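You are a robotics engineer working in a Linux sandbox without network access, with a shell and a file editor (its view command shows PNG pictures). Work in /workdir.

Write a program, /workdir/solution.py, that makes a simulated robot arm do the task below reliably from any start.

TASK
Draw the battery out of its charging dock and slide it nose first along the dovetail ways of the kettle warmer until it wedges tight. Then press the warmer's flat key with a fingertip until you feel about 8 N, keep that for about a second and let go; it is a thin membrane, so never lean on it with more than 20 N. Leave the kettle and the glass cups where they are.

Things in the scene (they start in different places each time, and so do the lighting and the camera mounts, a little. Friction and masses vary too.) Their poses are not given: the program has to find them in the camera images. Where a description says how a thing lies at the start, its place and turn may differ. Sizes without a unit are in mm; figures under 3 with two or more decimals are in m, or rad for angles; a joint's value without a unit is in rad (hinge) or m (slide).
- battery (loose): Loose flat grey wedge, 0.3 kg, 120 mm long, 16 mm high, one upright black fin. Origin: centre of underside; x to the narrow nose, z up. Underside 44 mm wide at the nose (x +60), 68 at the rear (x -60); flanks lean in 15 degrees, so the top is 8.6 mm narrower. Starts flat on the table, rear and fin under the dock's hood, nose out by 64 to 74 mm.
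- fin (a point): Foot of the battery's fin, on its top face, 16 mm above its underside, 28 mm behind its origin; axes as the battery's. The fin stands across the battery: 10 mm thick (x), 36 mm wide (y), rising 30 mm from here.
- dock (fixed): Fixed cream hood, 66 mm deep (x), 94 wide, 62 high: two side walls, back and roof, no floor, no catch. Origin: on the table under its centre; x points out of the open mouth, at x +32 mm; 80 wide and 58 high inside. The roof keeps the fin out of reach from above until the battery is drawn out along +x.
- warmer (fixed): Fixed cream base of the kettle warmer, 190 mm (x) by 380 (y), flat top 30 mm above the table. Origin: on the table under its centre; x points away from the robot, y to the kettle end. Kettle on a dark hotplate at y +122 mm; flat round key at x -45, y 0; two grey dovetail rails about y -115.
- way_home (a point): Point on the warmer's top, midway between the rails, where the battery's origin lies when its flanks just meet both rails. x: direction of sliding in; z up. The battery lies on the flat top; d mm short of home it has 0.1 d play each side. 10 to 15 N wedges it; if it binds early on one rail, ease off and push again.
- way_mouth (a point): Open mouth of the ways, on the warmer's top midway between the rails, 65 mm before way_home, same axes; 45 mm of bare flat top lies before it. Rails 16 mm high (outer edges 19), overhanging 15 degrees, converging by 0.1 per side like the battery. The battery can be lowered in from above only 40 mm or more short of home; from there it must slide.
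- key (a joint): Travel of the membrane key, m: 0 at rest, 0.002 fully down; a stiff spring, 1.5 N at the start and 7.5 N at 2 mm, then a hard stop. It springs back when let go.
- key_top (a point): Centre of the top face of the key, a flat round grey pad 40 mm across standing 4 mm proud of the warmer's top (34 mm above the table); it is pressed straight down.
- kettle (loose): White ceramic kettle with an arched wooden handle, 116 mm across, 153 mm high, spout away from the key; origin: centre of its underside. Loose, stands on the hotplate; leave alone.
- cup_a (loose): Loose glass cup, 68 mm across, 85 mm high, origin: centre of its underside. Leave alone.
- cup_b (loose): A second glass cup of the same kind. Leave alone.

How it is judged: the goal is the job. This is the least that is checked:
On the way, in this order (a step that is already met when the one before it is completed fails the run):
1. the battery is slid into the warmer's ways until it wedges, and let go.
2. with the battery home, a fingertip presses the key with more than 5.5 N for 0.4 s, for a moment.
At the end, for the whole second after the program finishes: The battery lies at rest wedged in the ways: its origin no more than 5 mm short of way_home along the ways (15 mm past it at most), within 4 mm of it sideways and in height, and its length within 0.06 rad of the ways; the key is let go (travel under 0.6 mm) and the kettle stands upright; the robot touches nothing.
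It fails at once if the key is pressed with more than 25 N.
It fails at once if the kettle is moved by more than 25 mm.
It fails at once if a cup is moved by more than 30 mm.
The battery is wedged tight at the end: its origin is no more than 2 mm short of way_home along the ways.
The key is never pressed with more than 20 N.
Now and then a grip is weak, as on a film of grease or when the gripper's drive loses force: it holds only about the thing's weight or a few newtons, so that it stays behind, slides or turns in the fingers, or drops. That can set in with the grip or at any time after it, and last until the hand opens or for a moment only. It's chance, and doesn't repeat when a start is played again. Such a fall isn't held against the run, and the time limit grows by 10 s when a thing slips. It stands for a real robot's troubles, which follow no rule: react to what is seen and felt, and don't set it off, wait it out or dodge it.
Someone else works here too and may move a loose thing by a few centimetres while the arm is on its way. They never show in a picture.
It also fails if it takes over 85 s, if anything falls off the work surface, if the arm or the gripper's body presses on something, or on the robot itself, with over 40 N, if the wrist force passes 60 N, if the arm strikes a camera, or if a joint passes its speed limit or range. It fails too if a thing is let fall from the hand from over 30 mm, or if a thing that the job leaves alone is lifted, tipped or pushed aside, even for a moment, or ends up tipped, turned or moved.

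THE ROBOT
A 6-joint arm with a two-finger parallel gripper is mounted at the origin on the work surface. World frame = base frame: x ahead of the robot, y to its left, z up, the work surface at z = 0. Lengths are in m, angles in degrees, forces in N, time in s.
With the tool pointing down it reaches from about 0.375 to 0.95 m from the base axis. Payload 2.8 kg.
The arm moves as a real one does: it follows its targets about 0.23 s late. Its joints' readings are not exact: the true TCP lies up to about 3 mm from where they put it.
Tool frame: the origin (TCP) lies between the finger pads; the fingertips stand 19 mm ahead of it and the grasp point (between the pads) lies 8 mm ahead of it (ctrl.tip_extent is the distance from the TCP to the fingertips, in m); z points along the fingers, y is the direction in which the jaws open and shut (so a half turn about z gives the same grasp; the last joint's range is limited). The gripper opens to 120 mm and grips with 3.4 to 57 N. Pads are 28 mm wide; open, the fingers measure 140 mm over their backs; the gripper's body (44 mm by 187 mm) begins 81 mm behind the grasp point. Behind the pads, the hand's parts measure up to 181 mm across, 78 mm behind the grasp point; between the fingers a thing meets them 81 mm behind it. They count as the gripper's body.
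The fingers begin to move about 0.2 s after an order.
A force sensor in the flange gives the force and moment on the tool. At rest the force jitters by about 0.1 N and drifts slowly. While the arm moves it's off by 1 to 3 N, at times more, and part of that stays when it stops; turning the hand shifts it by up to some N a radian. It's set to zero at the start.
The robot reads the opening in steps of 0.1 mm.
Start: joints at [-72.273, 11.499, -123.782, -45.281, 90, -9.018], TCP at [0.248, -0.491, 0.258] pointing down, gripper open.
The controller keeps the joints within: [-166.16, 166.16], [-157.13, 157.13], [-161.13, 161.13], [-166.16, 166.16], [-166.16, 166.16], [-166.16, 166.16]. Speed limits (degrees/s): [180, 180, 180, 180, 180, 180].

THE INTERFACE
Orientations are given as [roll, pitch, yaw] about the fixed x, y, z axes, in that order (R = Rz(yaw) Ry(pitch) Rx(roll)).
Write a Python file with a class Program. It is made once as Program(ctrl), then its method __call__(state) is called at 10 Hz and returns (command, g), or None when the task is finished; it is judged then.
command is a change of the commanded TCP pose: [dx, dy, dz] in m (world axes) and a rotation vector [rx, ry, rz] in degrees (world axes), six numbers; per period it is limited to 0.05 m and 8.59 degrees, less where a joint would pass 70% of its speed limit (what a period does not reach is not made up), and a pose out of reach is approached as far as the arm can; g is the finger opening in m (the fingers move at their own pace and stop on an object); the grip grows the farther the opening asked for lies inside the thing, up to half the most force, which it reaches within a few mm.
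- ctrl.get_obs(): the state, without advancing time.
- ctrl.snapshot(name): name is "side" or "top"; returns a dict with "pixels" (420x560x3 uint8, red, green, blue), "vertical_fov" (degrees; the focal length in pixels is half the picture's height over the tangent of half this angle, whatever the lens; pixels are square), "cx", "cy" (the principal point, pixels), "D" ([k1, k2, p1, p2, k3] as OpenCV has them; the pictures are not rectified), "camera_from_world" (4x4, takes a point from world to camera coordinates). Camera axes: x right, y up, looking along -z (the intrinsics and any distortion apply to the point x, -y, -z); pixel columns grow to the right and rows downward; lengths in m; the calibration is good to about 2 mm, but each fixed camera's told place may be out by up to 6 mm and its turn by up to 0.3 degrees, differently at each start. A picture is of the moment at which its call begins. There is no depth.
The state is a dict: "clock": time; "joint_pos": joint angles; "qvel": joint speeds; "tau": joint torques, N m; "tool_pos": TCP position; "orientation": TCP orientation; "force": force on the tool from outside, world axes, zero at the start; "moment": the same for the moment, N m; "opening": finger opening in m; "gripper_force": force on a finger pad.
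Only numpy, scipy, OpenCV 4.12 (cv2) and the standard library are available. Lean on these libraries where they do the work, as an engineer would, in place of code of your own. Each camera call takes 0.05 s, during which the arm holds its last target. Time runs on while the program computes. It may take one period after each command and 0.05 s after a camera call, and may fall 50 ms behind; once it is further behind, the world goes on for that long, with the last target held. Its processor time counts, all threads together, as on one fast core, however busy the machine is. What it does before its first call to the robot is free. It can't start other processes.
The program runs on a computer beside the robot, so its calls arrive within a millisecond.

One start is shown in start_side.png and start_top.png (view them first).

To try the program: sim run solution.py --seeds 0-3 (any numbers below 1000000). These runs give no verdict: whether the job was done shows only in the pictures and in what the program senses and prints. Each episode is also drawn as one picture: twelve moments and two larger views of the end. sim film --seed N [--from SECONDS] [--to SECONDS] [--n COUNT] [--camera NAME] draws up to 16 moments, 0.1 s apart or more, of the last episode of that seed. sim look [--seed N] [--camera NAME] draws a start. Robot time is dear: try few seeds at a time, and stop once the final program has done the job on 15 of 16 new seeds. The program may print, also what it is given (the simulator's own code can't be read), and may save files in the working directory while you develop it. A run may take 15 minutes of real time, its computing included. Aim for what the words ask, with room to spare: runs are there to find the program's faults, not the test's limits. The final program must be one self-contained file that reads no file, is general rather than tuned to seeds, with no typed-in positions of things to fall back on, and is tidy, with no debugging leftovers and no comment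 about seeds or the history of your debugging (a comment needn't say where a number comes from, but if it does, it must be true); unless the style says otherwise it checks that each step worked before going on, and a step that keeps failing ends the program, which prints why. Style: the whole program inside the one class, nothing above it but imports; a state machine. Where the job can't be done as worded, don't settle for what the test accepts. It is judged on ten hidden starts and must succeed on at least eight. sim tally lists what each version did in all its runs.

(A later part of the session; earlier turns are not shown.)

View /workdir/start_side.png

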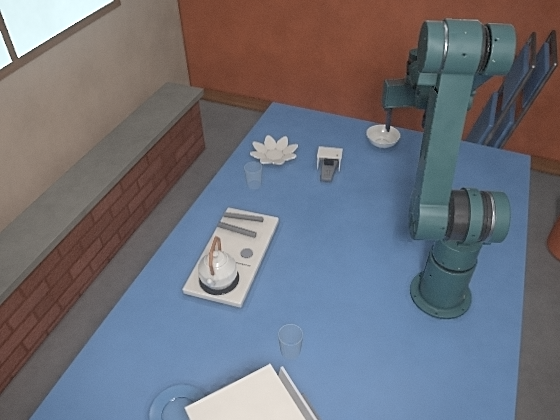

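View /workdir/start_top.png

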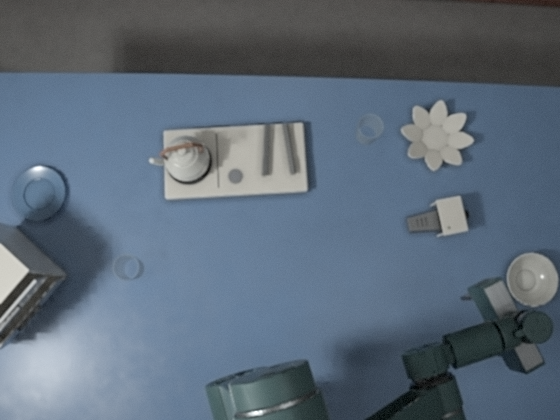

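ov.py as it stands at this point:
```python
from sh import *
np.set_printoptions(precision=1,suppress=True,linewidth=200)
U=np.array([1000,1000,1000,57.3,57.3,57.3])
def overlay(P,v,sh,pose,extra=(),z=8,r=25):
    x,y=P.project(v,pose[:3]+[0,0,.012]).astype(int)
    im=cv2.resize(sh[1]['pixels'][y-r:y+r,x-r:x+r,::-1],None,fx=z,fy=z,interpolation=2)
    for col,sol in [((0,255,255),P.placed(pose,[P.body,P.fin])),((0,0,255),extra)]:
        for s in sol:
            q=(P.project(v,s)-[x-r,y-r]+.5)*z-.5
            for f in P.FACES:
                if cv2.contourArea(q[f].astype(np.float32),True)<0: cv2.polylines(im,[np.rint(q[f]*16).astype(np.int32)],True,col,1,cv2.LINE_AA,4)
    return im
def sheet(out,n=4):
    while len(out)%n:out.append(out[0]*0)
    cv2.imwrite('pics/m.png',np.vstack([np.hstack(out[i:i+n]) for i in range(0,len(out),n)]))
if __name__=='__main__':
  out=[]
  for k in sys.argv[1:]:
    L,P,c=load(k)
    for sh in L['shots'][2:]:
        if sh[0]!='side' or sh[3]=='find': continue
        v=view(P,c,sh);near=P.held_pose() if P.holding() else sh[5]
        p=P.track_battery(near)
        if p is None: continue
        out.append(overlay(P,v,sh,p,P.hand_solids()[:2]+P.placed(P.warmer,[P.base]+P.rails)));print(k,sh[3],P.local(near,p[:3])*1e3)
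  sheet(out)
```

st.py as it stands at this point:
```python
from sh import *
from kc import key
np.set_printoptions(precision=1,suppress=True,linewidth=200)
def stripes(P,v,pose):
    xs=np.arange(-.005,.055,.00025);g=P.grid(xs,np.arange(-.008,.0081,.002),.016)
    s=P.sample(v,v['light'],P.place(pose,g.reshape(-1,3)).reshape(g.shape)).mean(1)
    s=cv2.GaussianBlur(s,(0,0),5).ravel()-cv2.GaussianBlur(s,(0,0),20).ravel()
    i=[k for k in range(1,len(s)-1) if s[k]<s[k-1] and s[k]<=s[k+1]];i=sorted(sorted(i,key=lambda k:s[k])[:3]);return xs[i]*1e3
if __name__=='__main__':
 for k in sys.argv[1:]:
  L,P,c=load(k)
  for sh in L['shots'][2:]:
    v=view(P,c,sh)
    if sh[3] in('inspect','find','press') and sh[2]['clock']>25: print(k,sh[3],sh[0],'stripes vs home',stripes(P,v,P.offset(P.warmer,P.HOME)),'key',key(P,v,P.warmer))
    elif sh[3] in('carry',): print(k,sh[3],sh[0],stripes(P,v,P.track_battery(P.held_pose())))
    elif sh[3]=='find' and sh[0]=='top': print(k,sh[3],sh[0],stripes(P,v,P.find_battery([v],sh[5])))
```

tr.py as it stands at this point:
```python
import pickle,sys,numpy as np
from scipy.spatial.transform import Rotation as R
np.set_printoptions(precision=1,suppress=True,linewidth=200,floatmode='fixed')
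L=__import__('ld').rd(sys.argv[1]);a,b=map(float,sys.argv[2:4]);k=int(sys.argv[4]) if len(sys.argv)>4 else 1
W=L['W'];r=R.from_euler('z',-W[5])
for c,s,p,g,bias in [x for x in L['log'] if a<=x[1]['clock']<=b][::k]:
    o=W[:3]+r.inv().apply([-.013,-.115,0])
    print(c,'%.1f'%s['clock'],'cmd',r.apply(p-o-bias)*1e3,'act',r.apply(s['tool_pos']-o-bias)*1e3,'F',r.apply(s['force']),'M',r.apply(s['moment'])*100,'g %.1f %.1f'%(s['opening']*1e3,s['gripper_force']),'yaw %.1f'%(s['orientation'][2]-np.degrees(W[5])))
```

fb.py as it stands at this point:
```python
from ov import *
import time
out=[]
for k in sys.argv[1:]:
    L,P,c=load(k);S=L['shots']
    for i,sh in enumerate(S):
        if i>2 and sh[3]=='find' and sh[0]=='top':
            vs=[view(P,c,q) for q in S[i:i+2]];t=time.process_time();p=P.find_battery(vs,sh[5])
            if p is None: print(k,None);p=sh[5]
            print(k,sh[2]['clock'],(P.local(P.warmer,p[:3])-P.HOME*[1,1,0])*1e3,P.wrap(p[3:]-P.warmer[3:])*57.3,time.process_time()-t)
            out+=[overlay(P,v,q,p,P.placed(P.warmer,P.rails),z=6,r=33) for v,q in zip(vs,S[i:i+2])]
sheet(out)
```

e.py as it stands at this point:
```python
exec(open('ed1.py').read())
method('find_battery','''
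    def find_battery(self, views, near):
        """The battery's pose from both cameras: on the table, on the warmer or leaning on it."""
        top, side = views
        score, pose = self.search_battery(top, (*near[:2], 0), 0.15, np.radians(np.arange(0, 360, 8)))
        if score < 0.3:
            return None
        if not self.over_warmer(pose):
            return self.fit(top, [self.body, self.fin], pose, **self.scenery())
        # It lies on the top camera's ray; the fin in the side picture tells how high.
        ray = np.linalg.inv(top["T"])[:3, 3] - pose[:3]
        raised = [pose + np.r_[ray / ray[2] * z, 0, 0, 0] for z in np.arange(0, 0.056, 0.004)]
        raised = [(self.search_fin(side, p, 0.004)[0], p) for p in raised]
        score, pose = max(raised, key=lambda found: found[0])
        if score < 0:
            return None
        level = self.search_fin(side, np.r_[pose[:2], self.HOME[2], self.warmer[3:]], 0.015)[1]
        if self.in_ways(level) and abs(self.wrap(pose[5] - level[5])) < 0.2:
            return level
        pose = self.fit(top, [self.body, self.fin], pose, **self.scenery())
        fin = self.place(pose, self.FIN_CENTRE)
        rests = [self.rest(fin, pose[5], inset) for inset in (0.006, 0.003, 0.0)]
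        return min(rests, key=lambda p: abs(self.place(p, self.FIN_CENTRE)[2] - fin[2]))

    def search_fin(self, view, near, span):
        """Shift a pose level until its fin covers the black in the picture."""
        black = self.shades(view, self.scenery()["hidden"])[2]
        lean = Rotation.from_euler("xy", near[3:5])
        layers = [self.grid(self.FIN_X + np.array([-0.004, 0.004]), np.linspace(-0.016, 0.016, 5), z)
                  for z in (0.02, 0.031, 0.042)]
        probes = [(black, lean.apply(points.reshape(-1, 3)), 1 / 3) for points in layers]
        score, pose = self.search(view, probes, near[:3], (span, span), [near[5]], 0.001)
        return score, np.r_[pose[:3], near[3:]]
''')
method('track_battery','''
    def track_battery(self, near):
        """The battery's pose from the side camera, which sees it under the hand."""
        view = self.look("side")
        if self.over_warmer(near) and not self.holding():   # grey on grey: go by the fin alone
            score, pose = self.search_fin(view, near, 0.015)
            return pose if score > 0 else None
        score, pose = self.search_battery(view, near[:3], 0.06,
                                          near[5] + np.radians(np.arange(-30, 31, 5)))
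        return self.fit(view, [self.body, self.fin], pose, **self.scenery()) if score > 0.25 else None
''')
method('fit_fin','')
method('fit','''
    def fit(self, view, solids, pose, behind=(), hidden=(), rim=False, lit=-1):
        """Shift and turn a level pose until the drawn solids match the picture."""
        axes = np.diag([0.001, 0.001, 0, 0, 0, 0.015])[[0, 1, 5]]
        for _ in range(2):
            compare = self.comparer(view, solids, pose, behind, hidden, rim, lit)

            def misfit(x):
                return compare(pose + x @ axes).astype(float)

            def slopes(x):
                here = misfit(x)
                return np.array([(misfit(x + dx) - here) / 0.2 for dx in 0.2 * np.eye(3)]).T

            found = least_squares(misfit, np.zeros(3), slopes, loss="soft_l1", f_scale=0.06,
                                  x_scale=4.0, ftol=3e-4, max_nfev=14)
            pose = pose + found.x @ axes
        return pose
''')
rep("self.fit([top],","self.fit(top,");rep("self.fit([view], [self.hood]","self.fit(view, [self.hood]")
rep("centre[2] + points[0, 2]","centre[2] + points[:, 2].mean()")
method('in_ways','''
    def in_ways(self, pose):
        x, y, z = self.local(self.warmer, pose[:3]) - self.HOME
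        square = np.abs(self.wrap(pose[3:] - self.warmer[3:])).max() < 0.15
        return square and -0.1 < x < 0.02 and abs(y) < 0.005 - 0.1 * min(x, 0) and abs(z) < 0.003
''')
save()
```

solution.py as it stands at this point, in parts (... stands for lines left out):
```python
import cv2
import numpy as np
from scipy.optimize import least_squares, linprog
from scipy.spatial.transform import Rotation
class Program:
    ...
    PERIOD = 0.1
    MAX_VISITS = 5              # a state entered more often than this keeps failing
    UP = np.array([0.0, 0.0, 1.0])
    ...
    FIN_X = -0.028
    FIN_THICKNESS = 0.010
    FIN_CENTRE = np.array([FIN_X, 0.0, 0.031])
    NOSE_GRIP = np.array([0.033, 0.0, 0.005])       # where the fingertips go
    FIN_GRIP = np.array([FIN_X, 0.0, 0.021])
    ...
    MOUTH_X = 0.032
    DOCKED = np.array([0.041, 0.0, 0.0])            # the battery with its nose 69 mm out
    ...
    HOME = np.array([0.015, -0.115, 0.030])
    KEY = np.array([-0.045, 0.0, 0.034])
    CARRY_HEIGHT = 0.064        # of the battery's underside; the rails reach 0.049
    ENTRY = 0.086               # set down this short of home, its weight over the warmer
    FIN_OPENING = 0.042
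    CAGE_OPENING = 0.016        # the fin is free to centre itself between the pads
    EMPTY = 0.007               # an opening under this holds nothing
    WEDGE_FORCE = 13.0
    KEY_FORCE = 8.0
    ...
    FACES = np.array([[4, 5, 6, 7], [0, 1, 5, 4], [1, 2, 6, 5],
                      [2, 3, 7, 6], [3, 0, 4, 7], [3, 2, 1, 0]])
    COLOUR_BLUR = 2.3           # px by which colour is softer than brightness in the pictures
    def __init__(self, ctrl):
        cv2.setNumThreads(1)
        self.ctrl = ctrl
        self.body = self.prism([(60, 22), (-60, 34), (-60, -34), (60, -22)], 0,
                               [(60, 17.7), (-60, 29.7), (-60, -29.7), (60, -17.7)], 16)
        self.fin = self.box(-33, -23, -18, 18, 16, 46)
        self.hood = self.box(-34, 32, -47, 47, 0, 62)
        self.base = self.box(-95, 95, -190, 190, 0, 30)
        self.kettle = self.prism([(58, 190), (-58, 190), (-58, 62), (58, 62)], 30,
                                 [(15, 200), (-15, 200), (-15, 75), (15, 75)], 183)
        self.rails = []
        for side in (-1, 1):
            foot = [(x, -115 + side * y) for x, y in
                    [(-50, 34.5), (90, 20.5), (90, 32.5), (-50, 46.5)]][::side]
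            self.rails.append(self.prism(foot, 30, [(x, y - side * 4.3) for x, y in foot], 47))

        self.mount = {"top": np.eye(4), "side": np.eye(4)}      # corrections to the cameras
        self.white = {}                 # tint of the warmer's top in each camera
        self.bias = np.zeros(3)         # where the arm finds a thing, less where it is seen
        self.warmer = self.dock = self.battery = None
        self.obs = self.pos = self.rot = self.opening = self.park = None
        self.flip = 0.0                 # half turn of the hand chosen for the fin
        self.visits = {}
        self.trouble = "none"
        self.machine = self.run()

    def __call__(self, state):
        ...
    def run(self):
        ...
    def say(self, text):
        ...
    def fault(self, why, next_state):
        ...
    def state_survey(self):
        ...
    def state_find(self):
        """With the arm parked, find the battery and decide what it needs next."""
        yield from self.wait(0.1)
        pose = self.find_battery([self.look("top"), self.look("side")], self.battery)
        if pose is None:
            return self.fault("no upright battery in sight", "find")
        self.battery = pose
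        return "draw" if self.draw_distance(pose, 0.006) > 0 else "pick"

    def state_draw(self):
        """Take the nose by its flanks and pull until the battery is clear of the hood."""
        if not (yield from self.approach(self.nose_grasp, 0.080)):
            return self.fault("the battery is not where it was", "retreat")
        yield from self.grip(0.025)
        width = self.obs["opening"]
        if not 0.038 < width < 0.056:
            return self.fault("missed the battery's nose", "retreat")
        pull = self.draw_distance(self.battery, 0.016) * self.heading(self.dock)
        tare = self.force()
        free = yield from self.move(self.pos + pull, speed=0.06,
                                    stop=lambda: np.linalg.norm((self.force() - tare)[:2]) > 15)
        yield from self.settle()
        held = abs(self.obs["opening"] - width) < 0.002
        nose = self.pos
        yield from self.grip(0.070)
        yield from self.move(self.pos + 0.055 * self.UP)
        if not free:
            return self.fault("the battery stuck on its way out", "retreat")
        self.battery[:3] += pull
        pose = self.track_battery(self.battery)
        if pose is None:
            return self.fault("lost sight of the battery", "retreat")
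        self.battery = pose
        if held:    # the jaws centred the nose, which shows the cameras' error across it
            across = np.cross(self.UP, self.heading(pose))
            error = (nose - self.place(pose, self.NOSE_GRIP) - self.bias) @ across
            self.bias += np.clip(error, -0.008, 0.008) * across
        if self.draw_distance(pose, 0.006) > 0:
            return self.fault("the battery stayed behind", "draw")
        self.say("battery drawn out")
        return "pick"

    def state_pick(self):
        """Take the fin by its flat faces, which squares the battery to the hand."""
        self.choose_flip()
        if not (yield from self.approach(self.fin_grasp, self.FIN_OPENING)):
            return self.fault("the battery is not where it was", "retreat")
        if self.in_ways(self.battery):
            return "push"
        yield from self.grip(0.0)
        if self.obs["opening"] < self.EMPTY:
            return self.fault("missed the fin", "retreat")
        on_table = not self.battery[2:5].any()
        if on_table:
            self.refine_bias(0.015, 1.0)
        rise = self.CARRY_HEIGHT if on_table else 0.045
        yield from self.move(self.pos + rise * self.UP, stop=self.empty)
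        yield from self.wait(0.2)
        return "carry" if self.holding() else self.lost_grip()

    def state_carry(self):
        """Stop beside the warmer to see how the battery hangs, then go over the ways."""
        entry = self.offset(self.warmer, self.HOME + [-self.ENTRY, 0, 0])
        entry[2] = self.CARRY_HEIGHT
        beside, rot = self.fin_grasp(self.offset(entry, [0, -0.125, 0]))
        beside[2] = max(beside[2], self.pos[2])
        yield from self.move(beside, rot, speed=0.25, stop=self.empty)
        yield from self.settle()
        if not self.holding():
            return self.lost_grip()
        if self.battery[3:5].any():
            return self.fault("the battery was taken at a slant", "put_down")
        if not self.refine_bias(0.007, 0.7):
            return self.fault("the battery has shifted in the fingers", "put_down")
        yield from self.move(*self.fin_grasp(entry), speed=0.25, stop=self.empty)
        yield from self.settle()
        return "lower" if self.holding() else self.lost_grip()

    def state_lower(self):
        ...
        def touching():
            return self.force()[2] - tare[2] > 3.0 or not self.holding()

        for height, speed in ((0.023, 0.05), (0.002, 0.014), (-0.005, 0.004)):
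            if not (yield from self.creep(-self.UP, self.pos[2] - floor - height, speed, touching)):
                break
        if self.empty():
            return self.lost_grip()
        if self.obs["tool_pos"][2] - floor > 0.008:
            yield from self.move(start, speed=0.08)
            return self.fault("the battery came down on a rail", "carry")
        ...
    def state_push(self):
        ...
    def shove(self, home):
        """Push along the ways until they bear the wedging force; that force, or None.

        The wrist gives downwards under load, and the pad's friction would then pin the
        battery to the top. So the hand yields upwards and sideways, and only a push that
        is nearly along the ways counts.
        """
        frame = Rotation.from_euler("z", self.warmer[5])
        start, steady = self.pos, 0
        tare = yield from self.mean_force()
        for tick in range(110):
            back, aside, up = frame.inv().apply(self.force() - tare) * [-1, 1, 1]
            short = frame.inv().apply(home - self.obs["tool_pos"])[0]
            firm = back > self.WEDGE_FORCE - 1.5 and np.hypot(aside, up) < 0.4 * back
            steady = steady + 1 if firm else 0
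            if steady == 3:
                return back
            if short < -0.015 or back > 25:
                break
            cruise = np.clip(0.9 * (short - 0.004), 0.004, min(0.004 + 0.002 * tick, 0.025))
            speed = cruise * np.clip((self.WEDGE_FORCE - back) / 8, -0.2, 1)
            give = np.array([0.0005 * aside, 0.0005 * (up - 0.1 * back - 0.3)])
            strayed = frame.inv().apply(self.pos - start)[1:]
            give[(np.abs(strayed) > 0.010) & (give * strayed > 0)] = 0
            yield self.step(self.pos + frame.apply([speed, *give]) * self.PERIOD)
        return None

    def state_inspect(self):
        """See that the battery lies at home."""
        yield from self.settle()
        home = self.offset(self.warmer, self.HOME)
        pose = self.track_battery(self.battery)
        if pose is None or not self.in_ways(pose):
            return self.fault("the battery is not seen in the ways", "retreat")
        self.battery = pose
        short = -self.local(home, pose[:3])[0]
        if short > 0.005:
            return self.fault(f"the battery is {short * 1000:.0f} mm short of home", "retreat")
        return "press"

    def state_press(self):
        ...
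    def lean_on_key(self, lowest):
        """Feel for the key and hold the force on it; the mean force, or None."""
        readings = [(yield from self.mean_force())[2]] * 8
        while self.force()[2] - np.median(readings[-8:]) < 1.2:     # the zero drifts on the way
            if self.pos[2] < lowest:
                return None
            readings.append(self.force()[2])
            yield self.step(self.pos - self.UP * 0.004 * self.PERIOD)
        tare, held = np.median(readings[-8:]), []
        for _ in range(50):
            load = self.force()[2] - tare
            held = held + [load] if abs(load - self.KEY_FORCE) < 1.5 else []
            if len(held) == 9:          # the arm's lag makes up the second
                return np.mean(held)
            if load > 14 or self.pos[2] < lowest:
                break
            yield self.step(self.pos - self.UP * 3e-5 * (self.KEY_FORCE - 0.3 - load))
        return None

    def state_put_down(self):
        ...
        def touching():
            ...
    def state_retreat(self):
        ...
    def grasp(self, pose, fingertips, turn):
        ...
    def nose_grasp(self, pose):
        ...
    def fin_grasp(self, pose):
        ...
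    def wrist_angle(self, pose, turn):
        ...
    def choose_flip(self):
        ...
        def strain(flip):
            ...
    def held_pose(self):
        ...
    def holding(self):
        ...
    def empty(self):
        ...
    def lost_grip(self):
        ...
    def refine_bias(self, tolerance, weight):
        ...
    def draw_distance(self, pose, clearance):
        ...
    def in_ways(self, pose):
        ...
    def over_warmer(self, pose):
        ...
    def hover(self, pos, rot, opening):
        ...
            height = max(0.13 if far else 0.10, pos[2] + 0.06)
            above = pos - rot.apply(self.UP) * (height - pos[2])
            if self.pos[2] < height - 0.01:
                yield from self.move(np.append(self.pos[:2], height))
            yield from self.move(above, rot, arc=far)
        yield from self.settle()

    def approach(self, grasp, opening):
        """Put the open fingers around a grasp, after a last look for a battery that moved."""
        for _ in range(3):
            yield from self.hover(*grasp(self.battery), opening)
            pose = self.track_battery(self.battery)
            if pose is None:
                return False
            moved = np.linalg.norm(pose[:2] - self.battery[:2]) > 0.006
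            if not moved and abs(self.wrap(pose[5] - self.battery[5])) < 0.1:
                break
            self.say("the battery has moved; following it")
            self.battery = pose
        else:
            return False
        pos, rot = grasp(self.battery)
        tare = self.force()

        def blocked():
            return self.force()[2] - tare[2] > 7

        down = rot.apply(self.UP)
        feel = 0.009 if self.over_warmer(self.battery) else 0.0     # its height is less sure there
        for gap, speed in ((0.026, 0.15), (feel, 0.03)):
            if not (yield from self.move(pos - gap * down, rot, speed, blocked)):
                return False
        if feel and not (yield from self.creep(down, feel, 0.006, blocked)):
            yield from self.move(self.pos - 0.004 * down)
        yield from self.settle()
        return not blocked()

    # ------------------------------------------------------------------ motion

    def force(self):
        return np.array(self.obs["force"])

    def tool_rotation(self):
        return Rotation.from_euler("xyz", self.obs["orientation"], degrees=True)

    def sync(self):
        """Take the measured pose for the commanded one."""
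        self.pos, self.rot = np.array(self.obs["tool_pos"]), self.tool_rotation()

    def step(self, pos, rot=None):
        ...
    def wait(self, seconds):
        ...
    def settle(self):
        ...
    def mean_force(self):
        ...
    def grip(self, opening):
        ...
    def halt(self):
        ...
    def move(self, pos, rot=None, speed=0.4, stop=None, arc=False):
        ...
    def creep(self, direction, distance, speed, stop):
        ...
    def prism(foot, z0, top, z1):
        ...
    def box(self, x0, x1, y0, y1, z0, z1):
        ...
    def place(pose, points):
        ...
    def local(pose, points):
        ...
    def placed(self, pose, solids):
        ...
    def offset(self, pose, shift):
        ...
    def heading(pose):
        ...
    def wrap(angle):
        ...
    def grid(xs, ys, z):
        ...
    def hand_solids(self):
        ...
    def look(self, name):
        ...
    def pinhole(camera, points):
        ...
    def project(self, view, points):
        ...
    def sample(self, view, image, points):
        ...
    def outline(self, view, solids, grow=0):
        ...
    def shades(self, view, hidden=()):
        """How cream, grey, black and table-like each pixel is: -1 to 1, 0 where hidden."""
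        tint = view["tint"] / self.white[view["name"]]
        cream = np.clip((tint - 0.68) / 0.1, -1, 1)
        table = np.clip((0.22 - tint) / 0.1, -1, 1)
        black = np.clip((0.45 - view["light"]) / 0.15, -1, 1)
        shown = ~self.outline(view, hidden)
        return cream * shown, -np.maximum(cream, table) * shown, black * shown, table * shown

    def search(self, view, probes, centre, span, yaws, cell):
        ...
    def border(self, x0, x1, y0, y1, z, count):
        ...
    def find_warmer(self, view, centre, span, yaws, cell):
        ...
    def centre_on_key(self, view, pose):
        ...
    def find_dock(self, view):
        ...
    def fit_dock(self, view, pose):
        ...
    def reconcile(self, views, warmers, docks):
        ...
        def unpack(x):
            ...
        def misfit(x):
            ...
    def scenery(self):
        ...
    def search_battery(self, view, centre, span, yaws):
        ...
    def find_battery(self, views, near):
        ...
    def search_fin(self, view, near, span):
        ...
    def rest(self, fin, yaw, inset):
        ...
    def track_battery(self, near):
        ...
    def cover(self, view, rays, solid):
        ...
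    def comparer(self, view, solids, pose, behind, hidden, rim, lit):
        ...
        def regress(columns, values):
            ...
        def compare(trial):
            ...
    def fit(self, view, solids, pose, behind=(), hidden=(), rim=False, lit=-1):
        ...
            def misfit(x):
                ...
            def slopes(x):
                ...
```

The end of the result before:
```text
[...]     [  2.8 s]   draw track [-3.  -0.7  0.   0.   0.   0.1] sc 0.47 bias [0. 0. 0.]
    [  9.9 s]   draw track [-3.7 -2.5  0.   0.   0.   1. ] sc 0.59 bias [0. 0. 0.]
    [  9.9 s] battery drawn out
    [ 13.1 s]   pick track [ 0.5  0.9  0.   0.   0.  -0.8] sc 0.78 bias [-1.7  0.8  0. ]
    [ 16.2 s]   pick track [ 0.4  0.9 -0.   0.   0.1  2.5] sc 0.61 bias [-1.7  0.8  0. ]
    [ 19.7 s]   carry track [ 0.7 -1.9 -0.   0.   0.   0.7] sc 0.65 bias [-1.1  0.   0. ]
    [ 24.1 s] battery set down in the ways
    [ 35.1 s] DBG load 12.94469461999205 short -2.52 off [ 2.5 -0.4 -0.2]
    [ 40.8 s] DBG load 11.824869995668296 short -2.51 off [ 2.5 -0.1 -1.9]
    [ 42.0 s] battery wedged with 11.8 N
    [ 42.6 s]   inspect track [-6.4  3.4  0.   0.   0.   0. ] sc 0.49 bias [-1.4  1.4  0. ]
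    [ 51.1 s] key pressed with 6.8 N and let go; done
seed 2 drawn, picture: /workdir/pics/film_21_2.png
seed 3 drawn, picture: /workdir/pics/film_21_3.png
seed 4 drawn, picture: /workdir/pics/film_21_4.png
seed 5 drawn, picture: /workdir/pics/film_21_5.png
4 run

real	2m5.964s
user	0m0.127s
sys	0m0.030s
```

```bash
cd /workdir; cat > iv.py <<'E'
from ov import *
from st import stripes
out=[]
for k in sys.argv[1:]:
  L,P,c=load(k)
  for sh in L['shots'][2:]:
    if sh[3]=='inspect':
      v=view(P,c,sh);h=P.offset(P.warmer,P.HOME);s,p=P.search_fin(v,h,.015)
      fl=P.sample(v,v['light'],P.place(h,P.FIN_CENTRE)[None,None]); bl=P.sample(v,v['light'],P.place(h,[.005,0,.016])[None,None])
      print(k,round(s,2),P.local(h,p[:3])*1e3,stripes(P,v,h),fl*10,bl*10)
      out.append(overlay(P,v,sh,h,P.hand_solids()[:2]))
sheet(out)
E
python3 iv.py 18843902 18844438 18844889 18844622 18208490 18208700; python3 tr.py 18844889 25.5 42 3 | cut -c1-110;python3 tr.py 18843902 45 50 2 | cut -c1-110
```

View /workdir/pics/m.png

```text
18843902 0.21 [-1.3  1.8  0. ] [12.3 25.  37.5] [[3.9]] [[8.9]]
18844438 0.13 [-1.9  3.1  0. ] [12.3 24.5 37. ] [[4.]] [[9.]]
18844889 -0.44 [-3.5  2.4  0. ] [13.  25.3 37.5] [[5.]] [[8.8]]
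18844622 0.49 [-3.3  2.7  0. ] [13.8 26.  38.5] [[2.5]] [[9.2]]
18208490 0.3 [-0.2  1.   0. ] [12.5 24.8 37.3] [[3.8]] [[9.3]]
18208700 0.35 [-1.1  5.3  0. ] [12.3 24.  36.3] [[3.9]] [[9.]]
push 25.6 cmd [-85.5   0.2  70.2] act [-85.0   0.6  69.8] F [-0.4  1.9  0.5] M [ 6.9  2.1 -0.9] g 16.0 0.0 yaw
push 25.9 cmd [-84.5   0.2  70.2] act [-85.3   0.5  69.5] F [-0.5  2.1  0.8] M [ 6.7  2.6 -1.3] g 16.0 0.0 yaw
push 26.2 cmd [-81.5   0.2  70.2] act [-85.7   0.5  69.0] F [-0.5  2.3  0.8] M [ 7.5  3.6 -1.7] g 16.0 0.0 yaw
push 26.5 cmd [-76.7   0.2  70.1] act [-81.6   1.0  70.2] F [-2.2  2.0  0.4] M [ 4.1 25.2  0.5] g 16.0 0.6 yaw
push 26.8 cmd [-70.1   0.2  69.9] act [-76.5   1.7  71.4] F [-2.0  2.0 -0.6] M [ 4.6 27.0 -1.3] g 16.0 0.5 yaw
push 27.1 cmd [-62.6   0.4  70.1] act [-69.6   1.3  71.6] F [-4.4  3.0  3.6] M [15.4 70.2 -0.4] g 16.0 1.5 yaw
push 27.4 cmd [-55.1   0.4  70.4] act [-62.8   0.7  70.2] F [-4.0  2.7  3.5] M [ 8.5 73.8 -1.7] g 16.0 1.6 yaw
push 27.7 cmd [-47.6   0.4  70.7] act [-55.4   0.6  70.2] F [-3.8  2.0  2.4] M [ 6.6 57.9 -1.6] g 16.0 1.2 yaw
push 28.0 cmd [-40.1   0.4  70.6] act [-48.0   0.5  70.2] F [-2.3  2.0 -0.7] M [ 5.7 26.3 -0.7] g 16.0 0.5 yaw
push 28.3 cmd [-32.6   0.4  70.3] act [-40.4   0.6  70.4] F [-1.9  1.7 -0.2] M [ 5.9 28.1 -1.2] g 16.0 0.6 yaw
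push 28.6 cmd [-25.1   0.4  70.3] act [-32.8   0.7  70.4] F [-3.7  1.9  1.9] M [ 5.4 52.0 -0.6] g 16.0 1.1 yaw
push 28.9 cmd [-18.0   0.4  70.5] act [-25.3   0.6  70.3] F [-4.0  2.2  3.0] M [ 5.5 66.5 -1.1] g 16.0 1.4 yaw
push 29.2 cmd [-12.7   0.5  70.7] act [-18.4   0.6  70.3] F [-3.4  2.5  2.2] M [ 6.5 55.7 -1.0] g 16.0 1.2 yaw
push 29.5 cmd [-9.0  0.4 70.6] act [-13.1   0.6  70.3] F [-2.5  2.3  0.0] M [ 6.8 31.5 -1.1] g 16.0 0.6 yaw -9
push 29.8 cmd [-6.4  0.4 70.4] act [-9.2  0.6 70.4] F [-2.2  1.6 -0.6] M [ 6.0 26.3 -0.9] g 16.0 0.5 yaw -90.0
push 30.1 cmd [-4.7  0.4 70.3] act [-6.4  0.6 70.4] F [-2.8  2.2  0.8] M [ 6.5 42.4 -1.0] g 16.0 0.9 yaw -90.0
push 30.4 cmd [-3.5  0.4 70.4] act [-4.6  0.6 70.4] F [-3.8  2.9  2.4] M [ 7.3 65.9 -2.3] g 16.0 1.4 yaw -90.0
push 30.7 cmd [-2.3  0.6 70.6] act [-3.4  0.7 70.4] F [-4.4  3.1  3.2] M [10.0 76.2 -3.6] g 16.0 1.7 yaw -90.0
push 31.0 cmd [-1.1  0.7 70.8] act [-2.3  0.8 70.4] F [-4.0  2.8  1.4] M [12.9 59.7 -2.9] g 16.0 1.3 yaw -90.0
push 31.3 cmd [ 0.1  0.8 70.6] act [-1.1  0.9 70.4] F [-2.5  2.5 -0.6] M [15.7 32.4 -2.5] g 16.0 0.7 yaw -90.0
push 31.6 cmd [ 1.3  0.8 70.4] act [ 0.1  1.0 70.4] F [-2.9  2.2 -0.4] M [19.6 37.2 -2.9] g 16.0 0.8 yaw -90.0
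push 31.9 cmd [ 2.5  0.9 70.3] act [ 1.4  1.1 70.4] F [-3.2  2.2  0.8] M [17.2 49.7 -3.5] g 16.0 1.1 yaw -90.0
push 32.2 cmd [ 3.7  0.9 70.4] act [ 2.7  1.3 70.4] F [-4.7  2.2  2.6] M [17.5 74.4 -4.3] g 16.0 1.6 yaw -90.0
push 32.5 cmd [ 4.9  1.0 70.6] act [ 3.7  1.4 70.4] F [-5.8  4.0  3.4] M [37.9 99.5 -6.7] g 16.0 2.2 yaw -90.0
push 32.8 cmd [ 6.0  1.4 70.9] act [ 4.8  1.5 70.4] F [-5.5  4.5  3.1] M [52.4 94.6 -7.0] g 16.0 2.1 yaw -90.0
push 33.1 cmd [ 7.2  1.8 71.0] act [ 5.8  1.6 70.4] F [-5.6  4.8  1.5] M [62.9 93.5 -7.2] g 16.0 2.1 yaw -90.0
push 33.4 cmd [ 7.6  2.1 71.7] act [ 5.9  1.6 70.4] F [-13.3   3.9   8.7] M [ 39.4 253.9 -14.6] g 16.1 5.9 yaw
push 33.7 cmd [ 7.3  2.4 73.0] act [ 5.9  1.6 70.3] F [-15.0   3.8  11.6] M [ 31.6 296.5 -16.6] g 16.1 6.9 yaw
push 34.0 cmd [ 7.2  2.6 74.5] act [ 5.9  1.6 70.3] F [-14.0   4.0  12.9] M [ 34.7 274.2 -15.7] g 16.1 6.4 yaw
push 34.3 cmd [ 8.2  3.0 75.0] act [ 5.9  1.2 69.7] F [-5.4  4.3  3.7] M [47.3 99.1 -7.8] g 16.0 2.3 yaw -90.0
push 34.6 cmd [ 8.9  3.2 75.7] act [ 5.9  1.2 69.6] F [-10.7   3.7   8.7] M [ 26.9 205.9 -12.6] g 16.1 4.9 yaw
push 34.9 cmd [ 9.1  3.4 76.7] act [ 5.9  1.2 69.6] F [-10.0   3.5   5.7] M [ 30.2 187.2 -11.5] g 16.1 4.5 yaw
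push 35.2 cmd [10.0  3.7 76.8] act [ 5.9  1.2 69.6] F [-7.5  4.0  1.2] M [ 41.2 134.1  -9.7] g 16.1 3.3 yaw -9
push 35.5 cmd [10.4  3.9 77.0] act [ 6.0  1.2 69.6] F [-12.0   3.2   4.9] M [ 26.8 226.3 -12.3] g 16.1 5.5 yaw
push 35.8 cmd [10.3  4.0 77.7] act [ 6.0  1.2 69.6] F [-14.4   3.1   7.4] M [ 19.4 274.9 -13.6] g 16.1 6.7 yaw
push 36.1 cmd [10.7  4.2 77.8] act [ 5.9  1.2 69.6] F [-9.2  3.7  0.1] M [ 37.5 163.7 -10.0] g 16.1 4.1 yaw -9
push 36.4 cmd [11.2  4.5 77.6] act [ 6.0  1.2 69.6] F [-10.7   3.7   1.1] M [ 32.2 193.9 -11.0] g 16.1 4.9 yaw
push 36.7 cmd [11.3  4.6 77.6] act [ 6.0  1.2 69.6] F [-13.5   2.9   3.0] M [ 23.0 254.6 -12.8] g 16.1 6.3 yaw
push 37.0 cmd [ 6.0  1.2 69.6] act [ 6.0  1.2 69.6] F [-14.6   3.0   2.3] M [ 19.1 282.6 -13.8] g 16.1 7.1 yaw
push 37.3 cmd [ 6.0  1.2 69.6] act [ 9.3  0.5 71.5] F [-1.2  2.4  0.2] M [ 6.6  3.0 -1.0] g 24.0 0.0 yaw -90.0
push 37.6 cmd [ 6.0  1.2 69.6] act [ 6.9  0.6 69.9] F [-0.2  2.5  0.2] M [ 7.3  1.9 -1.5] g 24.0 0.0 yaw -90.0
push 37.9 cmd [ 7.2  1.1 69.5] act [ 6.5  0.9 69.6] F [-0.5  1.9 -0.0] M [ 5.6  1.9 -0.6] g 24.0 0.0 yaw -90.0
push 38.2 cmd [ 8.4  1.1 69.5] act [ 6.2  1.0 68.9] F [-0.4  1.8  0.3] M [ 5.3  1.2 -0.7] g 24.0 0.0 yaw -90.0
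push 38.5 cmd [ 9.6  1.0 69.5] act [ 8.0  1.2 69.5] F [-0.7  2.2  0.4] M [ 6.6  0.4 -0.7] g 24.0 0.0 yaw -90.0
push 38.8 cmd [10.8  0.9 69.5] act [ 9.7  1.4 69.5] F [-1.1  2.3  0.1] M [ 6.7  3.3 -0.4] g 24.0 0.0 yaw -90.0
push 39.1 cmd [11.7  0.8 70.1] act [ 9.9  1.4 69.3] F [-9.7  1.2  9.0] M [-23.0 196.8 -10.0] g 24.1 4.5 yaw -8
push 39.4 cmd [11.9  0.6 71.4] act [ 9.9  1.5 69.2] F [-12.6   1.2  11.2] M [-29.1 250.5 -12.4] g 24.2 5.7 yaw
push 39.7 cmd [12.5  0.5 72.4] act [ 9.9  1.6 68.9] F [-9.7  1.8  8.5] M [-14.4 191.6 -10.9] g 24.1 4.4 yaw -8
push 40.0 cmd [13.1  0.5 73.4] act [ 9.9  1.6 68.6] F [-7.8  2.4  6.4] M [ -4.0 149.7  -8.5] g 24.1 3.5 yaw -8
push 40.3 cmd [13.6  0.4 74.5] act [ 9.9  1.6 68.5] F [-11.1   1.7  10.6] M [-14.3 218.0 -11.3] g 24.1 5.0 yaw
push 40.6 cmd [14.3  0.3 75.5] act [ 9.9  1.7 68.3] F [-8.0  1.8  6.3] M [ -2.9 154.4  -8.4] g 24.1 3.6 yaw -8
push 40.9 cmd [15.4  0.3 75.4] act [ 9.9  1.6 68.6] F [-5.0  2.4 -3.7] M [22.4 83.1 -6.3] g 24.1 2.2 yaw -89.9
push 41.2 cmd [16.0  0.4 74.5] act [10.0  1.3 69.5] F [-11.0   3.0  -3.3] M [ 23.2 198.9 -11.7] g 24.1 5.1 yaw
push 41.5 cmd [10.0  1.3 69.4] act [10.0  1.3 69.4] F [-14.6   2.3  -1.3] M [ 11.2 275.3 -14.2] g 24.2 7.0 yaw
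push 41.8 cmd [10.0  1.3 69.4] act [13.3  0.9 72.2] F [-6.6  1.2 -4.2] M [ -2.5 112.4  -7.3] g 30.8 3.0 yaw -8
press 45.1 cmd [  1.0 115.0  60.2] act [  1.1 115.0  61.3] F [-0.8 -1.1  1.1] M [0.1 5.4 1.9] g 60.0 0.0 yaw -
press 45.3 cmd [  1.0 115.0  59.4] act [  0.9 115.0  60.5] F [-0.9 -1.3  0.9] M [-0.0  5.1  1.0] g 60.0 0.0 ya
press 45.5 cmd [  1.0 115.0  58.6] act [  1.5 115.1  60.1] F [-0.9 -1.2  0.7] M [0.2 4.0 1.7] g 60.0 0.0 yaw -
press 45.7 cmd [  1.0 115.0  57.8] act [  1.2 115.1  59.1] F [-0.4 -1.7  0.8] M [0.0 4.7 2.0] g 60.0 0.0 yaw -
press 45.9 cmd [  1.0 115.0  57.0] act [  1.0 115.0  58.2] F [-0.5 -1.3  1.0] M [-0.4  4.7  2.2] g 60.0 0.0 ya
press 46.1 cmd [  1.0 115.0  56.2] act [  1.2 115.1  57.5] F [-0.2 -1.5  0.8] M [-0.1  4.3  2.7] g 60.0 0.0 ya
press 46.3 cmd [  1.0 115.0  55.4] act [  1.3 115.1  56.7] F [-0.4 -1.4  0.7] M [-0.6  5.1  1.4] g 60.0 0.0 ya
press 46.5 cmd [  1.0 115.0  54.6] act [  1.1 115.1  55.8] F [-0.2 -1.3  1.2] M [-0.2  5.3  1.4] g 60.0 0.0 ya
press 46.7 cmd [  1.0 115.0  53.8] act [  0.9 115.0  54.9] F [-0.7 -1.2  0.5] M [-0.2  6.0  1.9] g 60.0 0.0 ya
press 46.9 cmd [  1.0 115.0  53.2] act [  1.4 115.1  54.4] F [-0.7 -1.4  2.1] M [-1.3 14.1  2.4] g 60.0 0.6 ya
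press 47.1 cmd [  1.0 115.0  52.8] act [  1.4 115.1  53.9] F [-1.2 -1.6  3.5] M [-4.3 28.8  2.9] g 60.0 1.3 ya
press 47.3 cmd [  1.0 115.0  52.6] act [  1.4 115.1  53.5] F [-1.3 -1.9  4.7] M [-3.9 31.9  2.8] g 60.0 1.9 ya
press 47.5 cmd [  1.0 115.0  52.4] act [  1.4 115.1  53.1] F [-1.2 -1.9  5.9] M [-3.1 32.2  3.3] g 60.0 2.4 ya
press 47.7 cmd [  1.0 115.0  52.3] act [  1.4 115.2  52.9] F [-2.5 -2.2  6.5] M [-10.3  62.7   4.5] g 60.0 2.8
press 47.9 cmd [  1.0 115.0  52.2] act [  1.4 115.2  52.7] F [-2.4 -2.0  7.0] M [-11.7  64.4   4.6] g 60.0 3.0
press 48.1 cmd [  1.0 115.0  52.1] act [  1.5 115.2  52.6] F [-2.5 -2.2  7.2] M [-12.2  67.0   4.0] g 60.0 3.1
press 48.3 cmd [  1.0 115.0  52.0] act [  1.5 115.2  52.6] F [-3.2 -2.3  7.4] M [-16.3  82.5   5.3] g 60.0 3.2
press 48.5 cmd [  1.0 115.0  52.0] act [  1.5 115.2  52.5] F [-2.8 -2.3  7.6] M [-15.0  80.6   4.6] g 60.0 3.3
press 48.7 cmd [  1.0 115.0  51.9] act [  1.5 115.2  52.4] F [-2.7 -2.2  7.6] M [-15.1  78.8   5.1] g 60.0 3.4
press 48.9 cmd [  1.0 115.0  51.9] act [  1.5 115.2  52.4] F [-2.8 -2.2  7.9] M [-14.4  77.9   4.5] g 60.0 3.5
press 49.1 cmd [  1.0 115.0  53.4] act [  1.5 115.2  52.4] F [-2.8 -2.3  7.9] M [-13.9  76.3   4.7] g 60.0 3.5
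press 49.3 cmd [  1.0 115.0  65.1] act [  1.5 115.2  52.4] F [-2.6 -2.3  8.0] M [-14.1  75.5   4.3] g 60.0 3.5
press 49.5 cmd [  1.0 115.0  82.9] act [  1.9 115.3  55.5] F [-0.6 -1.5 -1.1] M [3.2 1.3 2.7] g 60.0 0.0 yaw -
press 49.7 cmd [  1.0 115.0  98.6] act [  3.7 115.6  72.9] F [-0.4 -0.8 -0.1] M [-2.4  1.8  2.0] g 60.0 0.0 ya
press 49.9 cmd [  1.0 115.0 104.8] act [  2.3 115.5  89.9] F [-0.8 -1.2  0.4] M [0.7 4.6 2.3] g 60.0 0.0 yaw -
```

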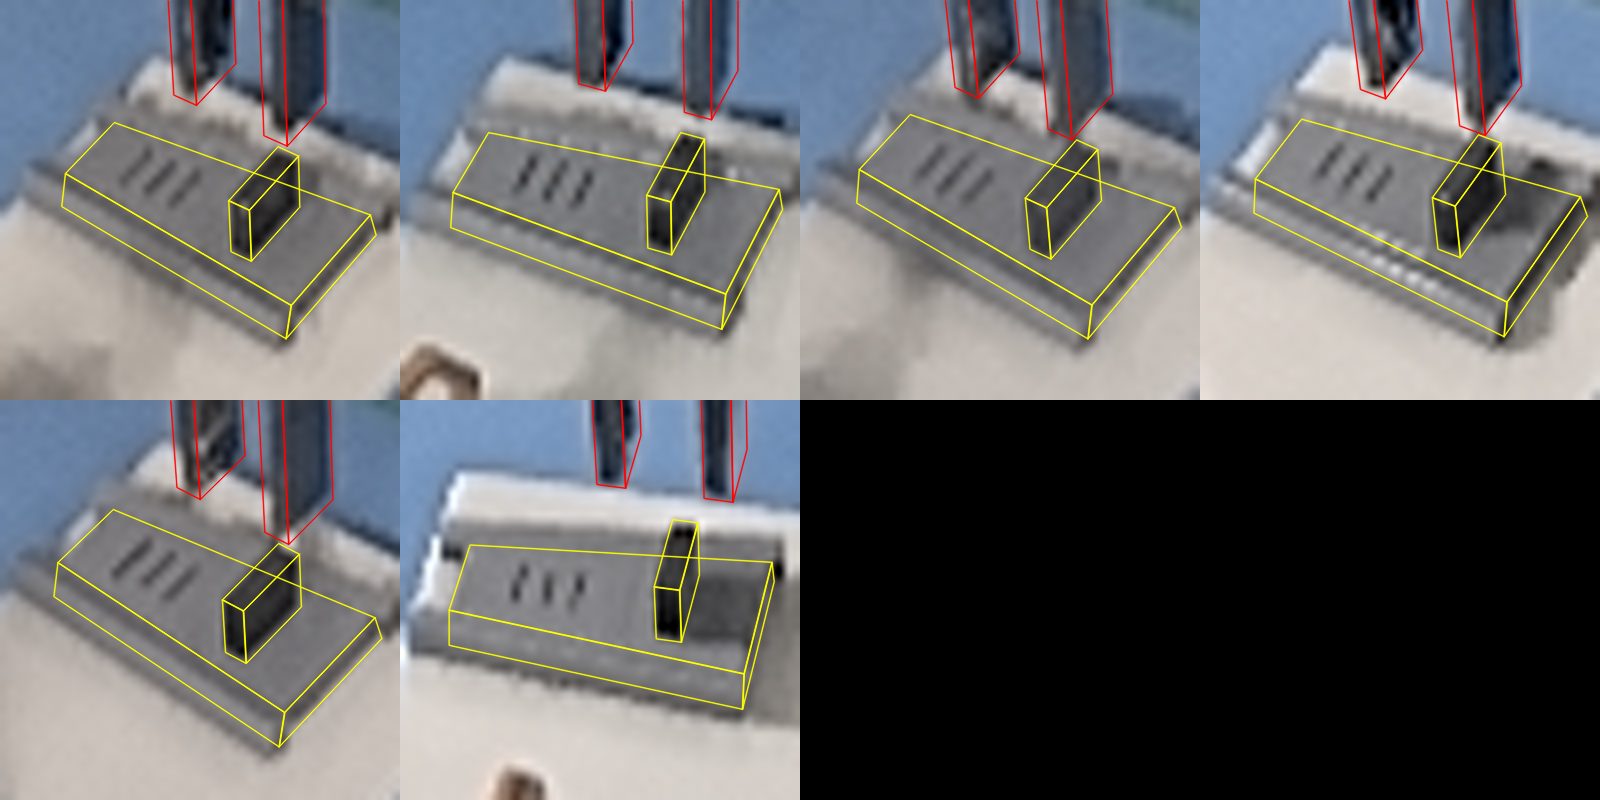

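```bash
cd /workdir; cat > e.py <<'E'
exec(open('ed1.py').read())
method('search_fin','''
    def search_fin(self, view, near, span):
        """Shift a level pose until its fin covers the darkest patch there; score above 0 if so."""
        shown = ~self.outline(view, self.scenery()["hidden"], 1)
        patch = self.outline(view, [self.place(near, self.fin)], 5) & shown
        if patch.sum() < 40:
            return -1.0, near
        dark, grey = np.percentile(view["light"][patch], [2, 55])
        contrast = max(grey - dark, 0.2)
        black = np.clip(1 + 2 * (grey - contrast - view["light"]) / contrast, -1, 1) * shown
        lean = Rotation.from_euler("xy", near[3:5])
        layers = [self.grid(self.FIN_X + np.array([-0.004, 0.004]), np.linspace(-0.016, 0.016, 5), z)
                  for z in (0.02, 0.031, 0.042)]
        probes = [(black.astype(np.float32), lean.apply(points.reshape(-1, 3)), 1 / 3)
                  for points in layers]
        score, pose = self.search(view, probes, near[:3], (span, span), [near[5]], 0.001)
        return score, np.r_[pose[:3], near[3:]]
''')
rep('np.clip((0.45 - view["light"]) / 0.15, -1, 1)','np.clip((0.6 - view["light"]) / 0.3, -1, 1)')
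rep("abs(self.wrap(pose[5] - level[5])) < 0.2:","abs(self.wrap(pose[5] - level[5])) < 0.3:")
method('hover','''
    def hover(self, pos, rot):
        """Go above a grasp, high over the dock and the cups if it is far away."""
        far = np.linalg.norm((pos - self.pos)[:2]) > 0.1
        height = max(0.13 if far else 0.10, pos[2] + 0.06)
        if self.pos[2] < height - 0.01:
            yield from self.move(np.append(self.pos[:2], height))
        yield from self.move(pos - rot.apply(self.UP) * (height - pos[2]), rot, arc=far)
''')
method('approach','''
    def approach(self, grasp, opening):
        """Put the open fingers around a grasp, looking twice on the way for a moved battery."""
        self.opening = opening
        for _ in range(3):
            pos, rot = grasp(self.battery)
            down = rot.apply(self.UP)
            for leg in (self.hover(pos, rot), self.move(pos - 0.03 * down, rot, 0.15)):
                yield from leg
                yield from self.settle()
                seen = self.track_battery(self.battery)
                if seen is None:
                    return False
                if (np.linalg.norm(seen[:2] - self.battery[:2]) > 0.009
                        or abs(self.wrap(seen[5] - self.battery[5])) > 0.14):
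                    self.say("the battery has moved; following it")
                    self.battery = seen
                    break
            else:
                return (yield from self.descend(pos, down))
        return False

    def descend(self, pos, down):
        """The last stretch to a grasp, slow enough to stop on a touch."""
        tare = self.force()

        def touching():
            return self.force()[2] - tare[2] > 5

        unsure = 0.010 if self.over_warmer(self.battery) else 0.0       # of its height there
        if not (yield from self.creep(down, (pos - self.pos) @ down - unsure, 0.015, touching)):
            return False
        if unsure and not (yield from self.creep(down, unsure, 0.006, touching)):
            yield from self.move(self.pos - 0.005 * down)
        yield from self.wait(0.3)
        return True
''')
rep("self.nose_grasp, 0.080","self.nose_grasp, 0.088")
rep("pull = self.draw_distance(self.battery, 0.016) *","pull = max(self.draw_distance(self.battery, 0.016), 0.0) *")
rep("self.battery[:3] += pull\n","self.battery[:3] += pull if held else pull / 2\n")
rep("np.clip(error, -0.008, 0.008)","np.clip(error, -0.012, 0.012)")
rep('''        if self.battery[3:5].any():
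            return self.fault("the battery was taken at a slant", "put_down")
        if not self.refine_bias(0.007, 0.7):''','''        if not self.sure_grip:
            return self.fault("the battery may hang askew", "put_down")
        if not self.refine_bias(0.006, 0.7):''')
rep('''        if on_table:
            self.refine_bias(0.015, 1.0)
''','''        self.sure_grip = not self.battery[3:5].any()
        if on_table:
            self.refine_bias(0.016, 1.0)
''')
rep('''            return self.fault("the battery came down''','''            self.sure_grip = False
            return self.fault("the battery came down''')
rep("        self.visits = {}\n","        self.sure_grip = False          # the fin was taken upright and at a known height\n        self.visits = {}\n")
rep("for tick in range(110):","for tick in range(150):")
rep('''        self.battery = pose
        short = -self.local(home, pose[:3])[0]
''','''        short = -self.local(home, (pose[:3] + self.battery[:3]) / 2)[0]     # as seen and as felt
        self.battery = pose
''')
rep("if pose is None or not self.in_ways(pose):","if pose is None or abs(self.local(home, pose[:3])[1]) > 0.008:")
rep("abs(load - self.KEY_FORCE) < 1.5 else","-0.8 < load - self.KEY_FORCE < 2 else")
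rep("3e-5 * (self.KEY_FORCE - 0.3 - load))","3.5e-5 * (self.KEY_FORCE + 0.2 - load))")
save()
E
python3 e.py; python3 fb.py 18208490 0 18844889; python3 iv.py 18843902 18844438 18844889 18844622 18208490 18208700
```

```text
18208490 42.175 [ 6.1  3.6 47. ] [0.  0.  8.3] 1.0227652040000001
18208490 51.7333 [ 6.9 13.1 42.7] [17.9 -4.5  7.7] 0.7810188270000005
18208490 61.25 [ 0.9 -3.1 30. ] [0. 0. 0.] 0.24221535200000055
18208490 70.8167 [-0.1 -4.  30. ] [0. 0. 0.] 0.26861748399999996
0 48.8583 [-58.9  10.   30. ] [0. 0. 0.] 0.271083666
0 71.3583 [-22.3   5.1  30. ] [0. 0. 0.] 0.25852542000000067
18844889 47.625 [-0.4  0.4 30. ] [0. 0. 0.] 0.3122870960000004
18844889 47.825 [-0.4  0.4 30. ] [0. 0. 0.] 0.2917750570000006
18844889 48.025 [-0.4  0.4 30. ] [0. 0. 0.] 0.2921666889999983
18844889 48.225 [-0.4  0.4 30. ] [0. 0. 0.] 0.31328131499999934
18843902 0.58 [-1.1  0.8  0. ] [12.3 25.  37.5] [[3.9]] [[8.9]]
18844438 0.6 [-1.  1.  0.] [12.3 24.5 37. ] [[4.]] [[9.]]
18844889 0.64 [-0.2  1.   0. ] [13.  25.3 37.5] [[5.]] [[8.8]]
18844622 0.58 [-2.2  1.8  0. ] [13.8 26.  38.5] [[2.5]] [[9.2]]
18208490 0.62 [-0.2  1.   0. ] [12.5 24.8 37.3] [[3.8]] [[9.3]]
18208700 0.46 [-1.3  4.3  0. ] [12.3 24.  36.3] [[3.9]] [[9.]]
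```

```bash
cd /workdir; cat > e.py <<'E'
exec(open('ed1.py').read())
rep('''        level = self.search_fin(side, np.r_[pose[:2], self.HOME[2], self.warmer[3:]], 0.015)[1]
        if self.in_ways(level) and abs(self.wrap(pose[5] - level[5])) < 0.3:
            return level
''','''        along, across, _ = self.local(self.warmer, pose[:3]) - self.HOME
        if abs(across) < 0.025 and abs(self.wrap(pose[5] - self.warmer[5])) < 0.3:
            score, level = self.search_fin(side, self.offset(self.warmer, self.HOME + [along, 0, 0]),
                                           0.015)
            if score > 0.3 and self.in_ways(level):
                return level
''')
save()
E
python3 e.py; python3 fb.py 18208490 0 18844889; cat > dbg.py <<'E'
from ov import *
L,P,c=load('18208490');S=L['shots']
for i,sh in enumerate(S):
    if i>2 and sh[3]=='find' and sh[0]=='top':
        v=view(P,c,sh);s,p=P.search_battery(v,(*sh[5][:2],0),.15,np.radians(np.arange(0,360,8)));print(s,(P.local(P.warmer,p[:3])-P.HOME)*1e3,P.wrap(p[5]-P.warmer[5])*57.3)
E
python3 dbg.py
```

```text
18208490 42.175 [-0.4  0.8 30. ] [0. 0. 0.] 0.24721997000000018
18208490 51.7333 [ 0.6  0.2 30. ] [0. 0. 0.] 0.2384331030000002
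18208490 61.25 [ 0.5  1.2 30. ] [0. 0. 0.] 0.24782164100000026
18208490 70.8167 [-0.3  0.2 30. ] [0. 0. 0.] 0.24963851299999984
0 48.8583 [-58.7   8.7  30. ] [0. 0. 0.] 0.18541450599999987
0 71.3583 [-21.8   3.2  30. ] [0. 0. 0.] 0.19715525300000003
18844889 47.625 [-0.4  0.3 30. ] [0. 0. 0.] 0.23028786400000012
18844889 47.825 [ 0.7 -0.5 30. ] [0. 0. 0.] 0.3106054219999992
18844889 48.025 [-0.4  0.3 30. ] [0. 0. 0.] 0.2225642969999999
18844889 48.225 [-0.4  0.3 30. ] [0. 0. 0.] 0.2628394890000001
0.542120099067688 [  8.6 -19.2 -30. ] -4.749829042622726
0.5399814248085022 [  7.4 -20.  -30. ] -4.749829042622726
0.5397181510925293 [  7.5 -16.2 -30. ] -4.749829042622726
0.5376687049865723 [  7.4 -16.6 -30. ] -4.749829042622726
```

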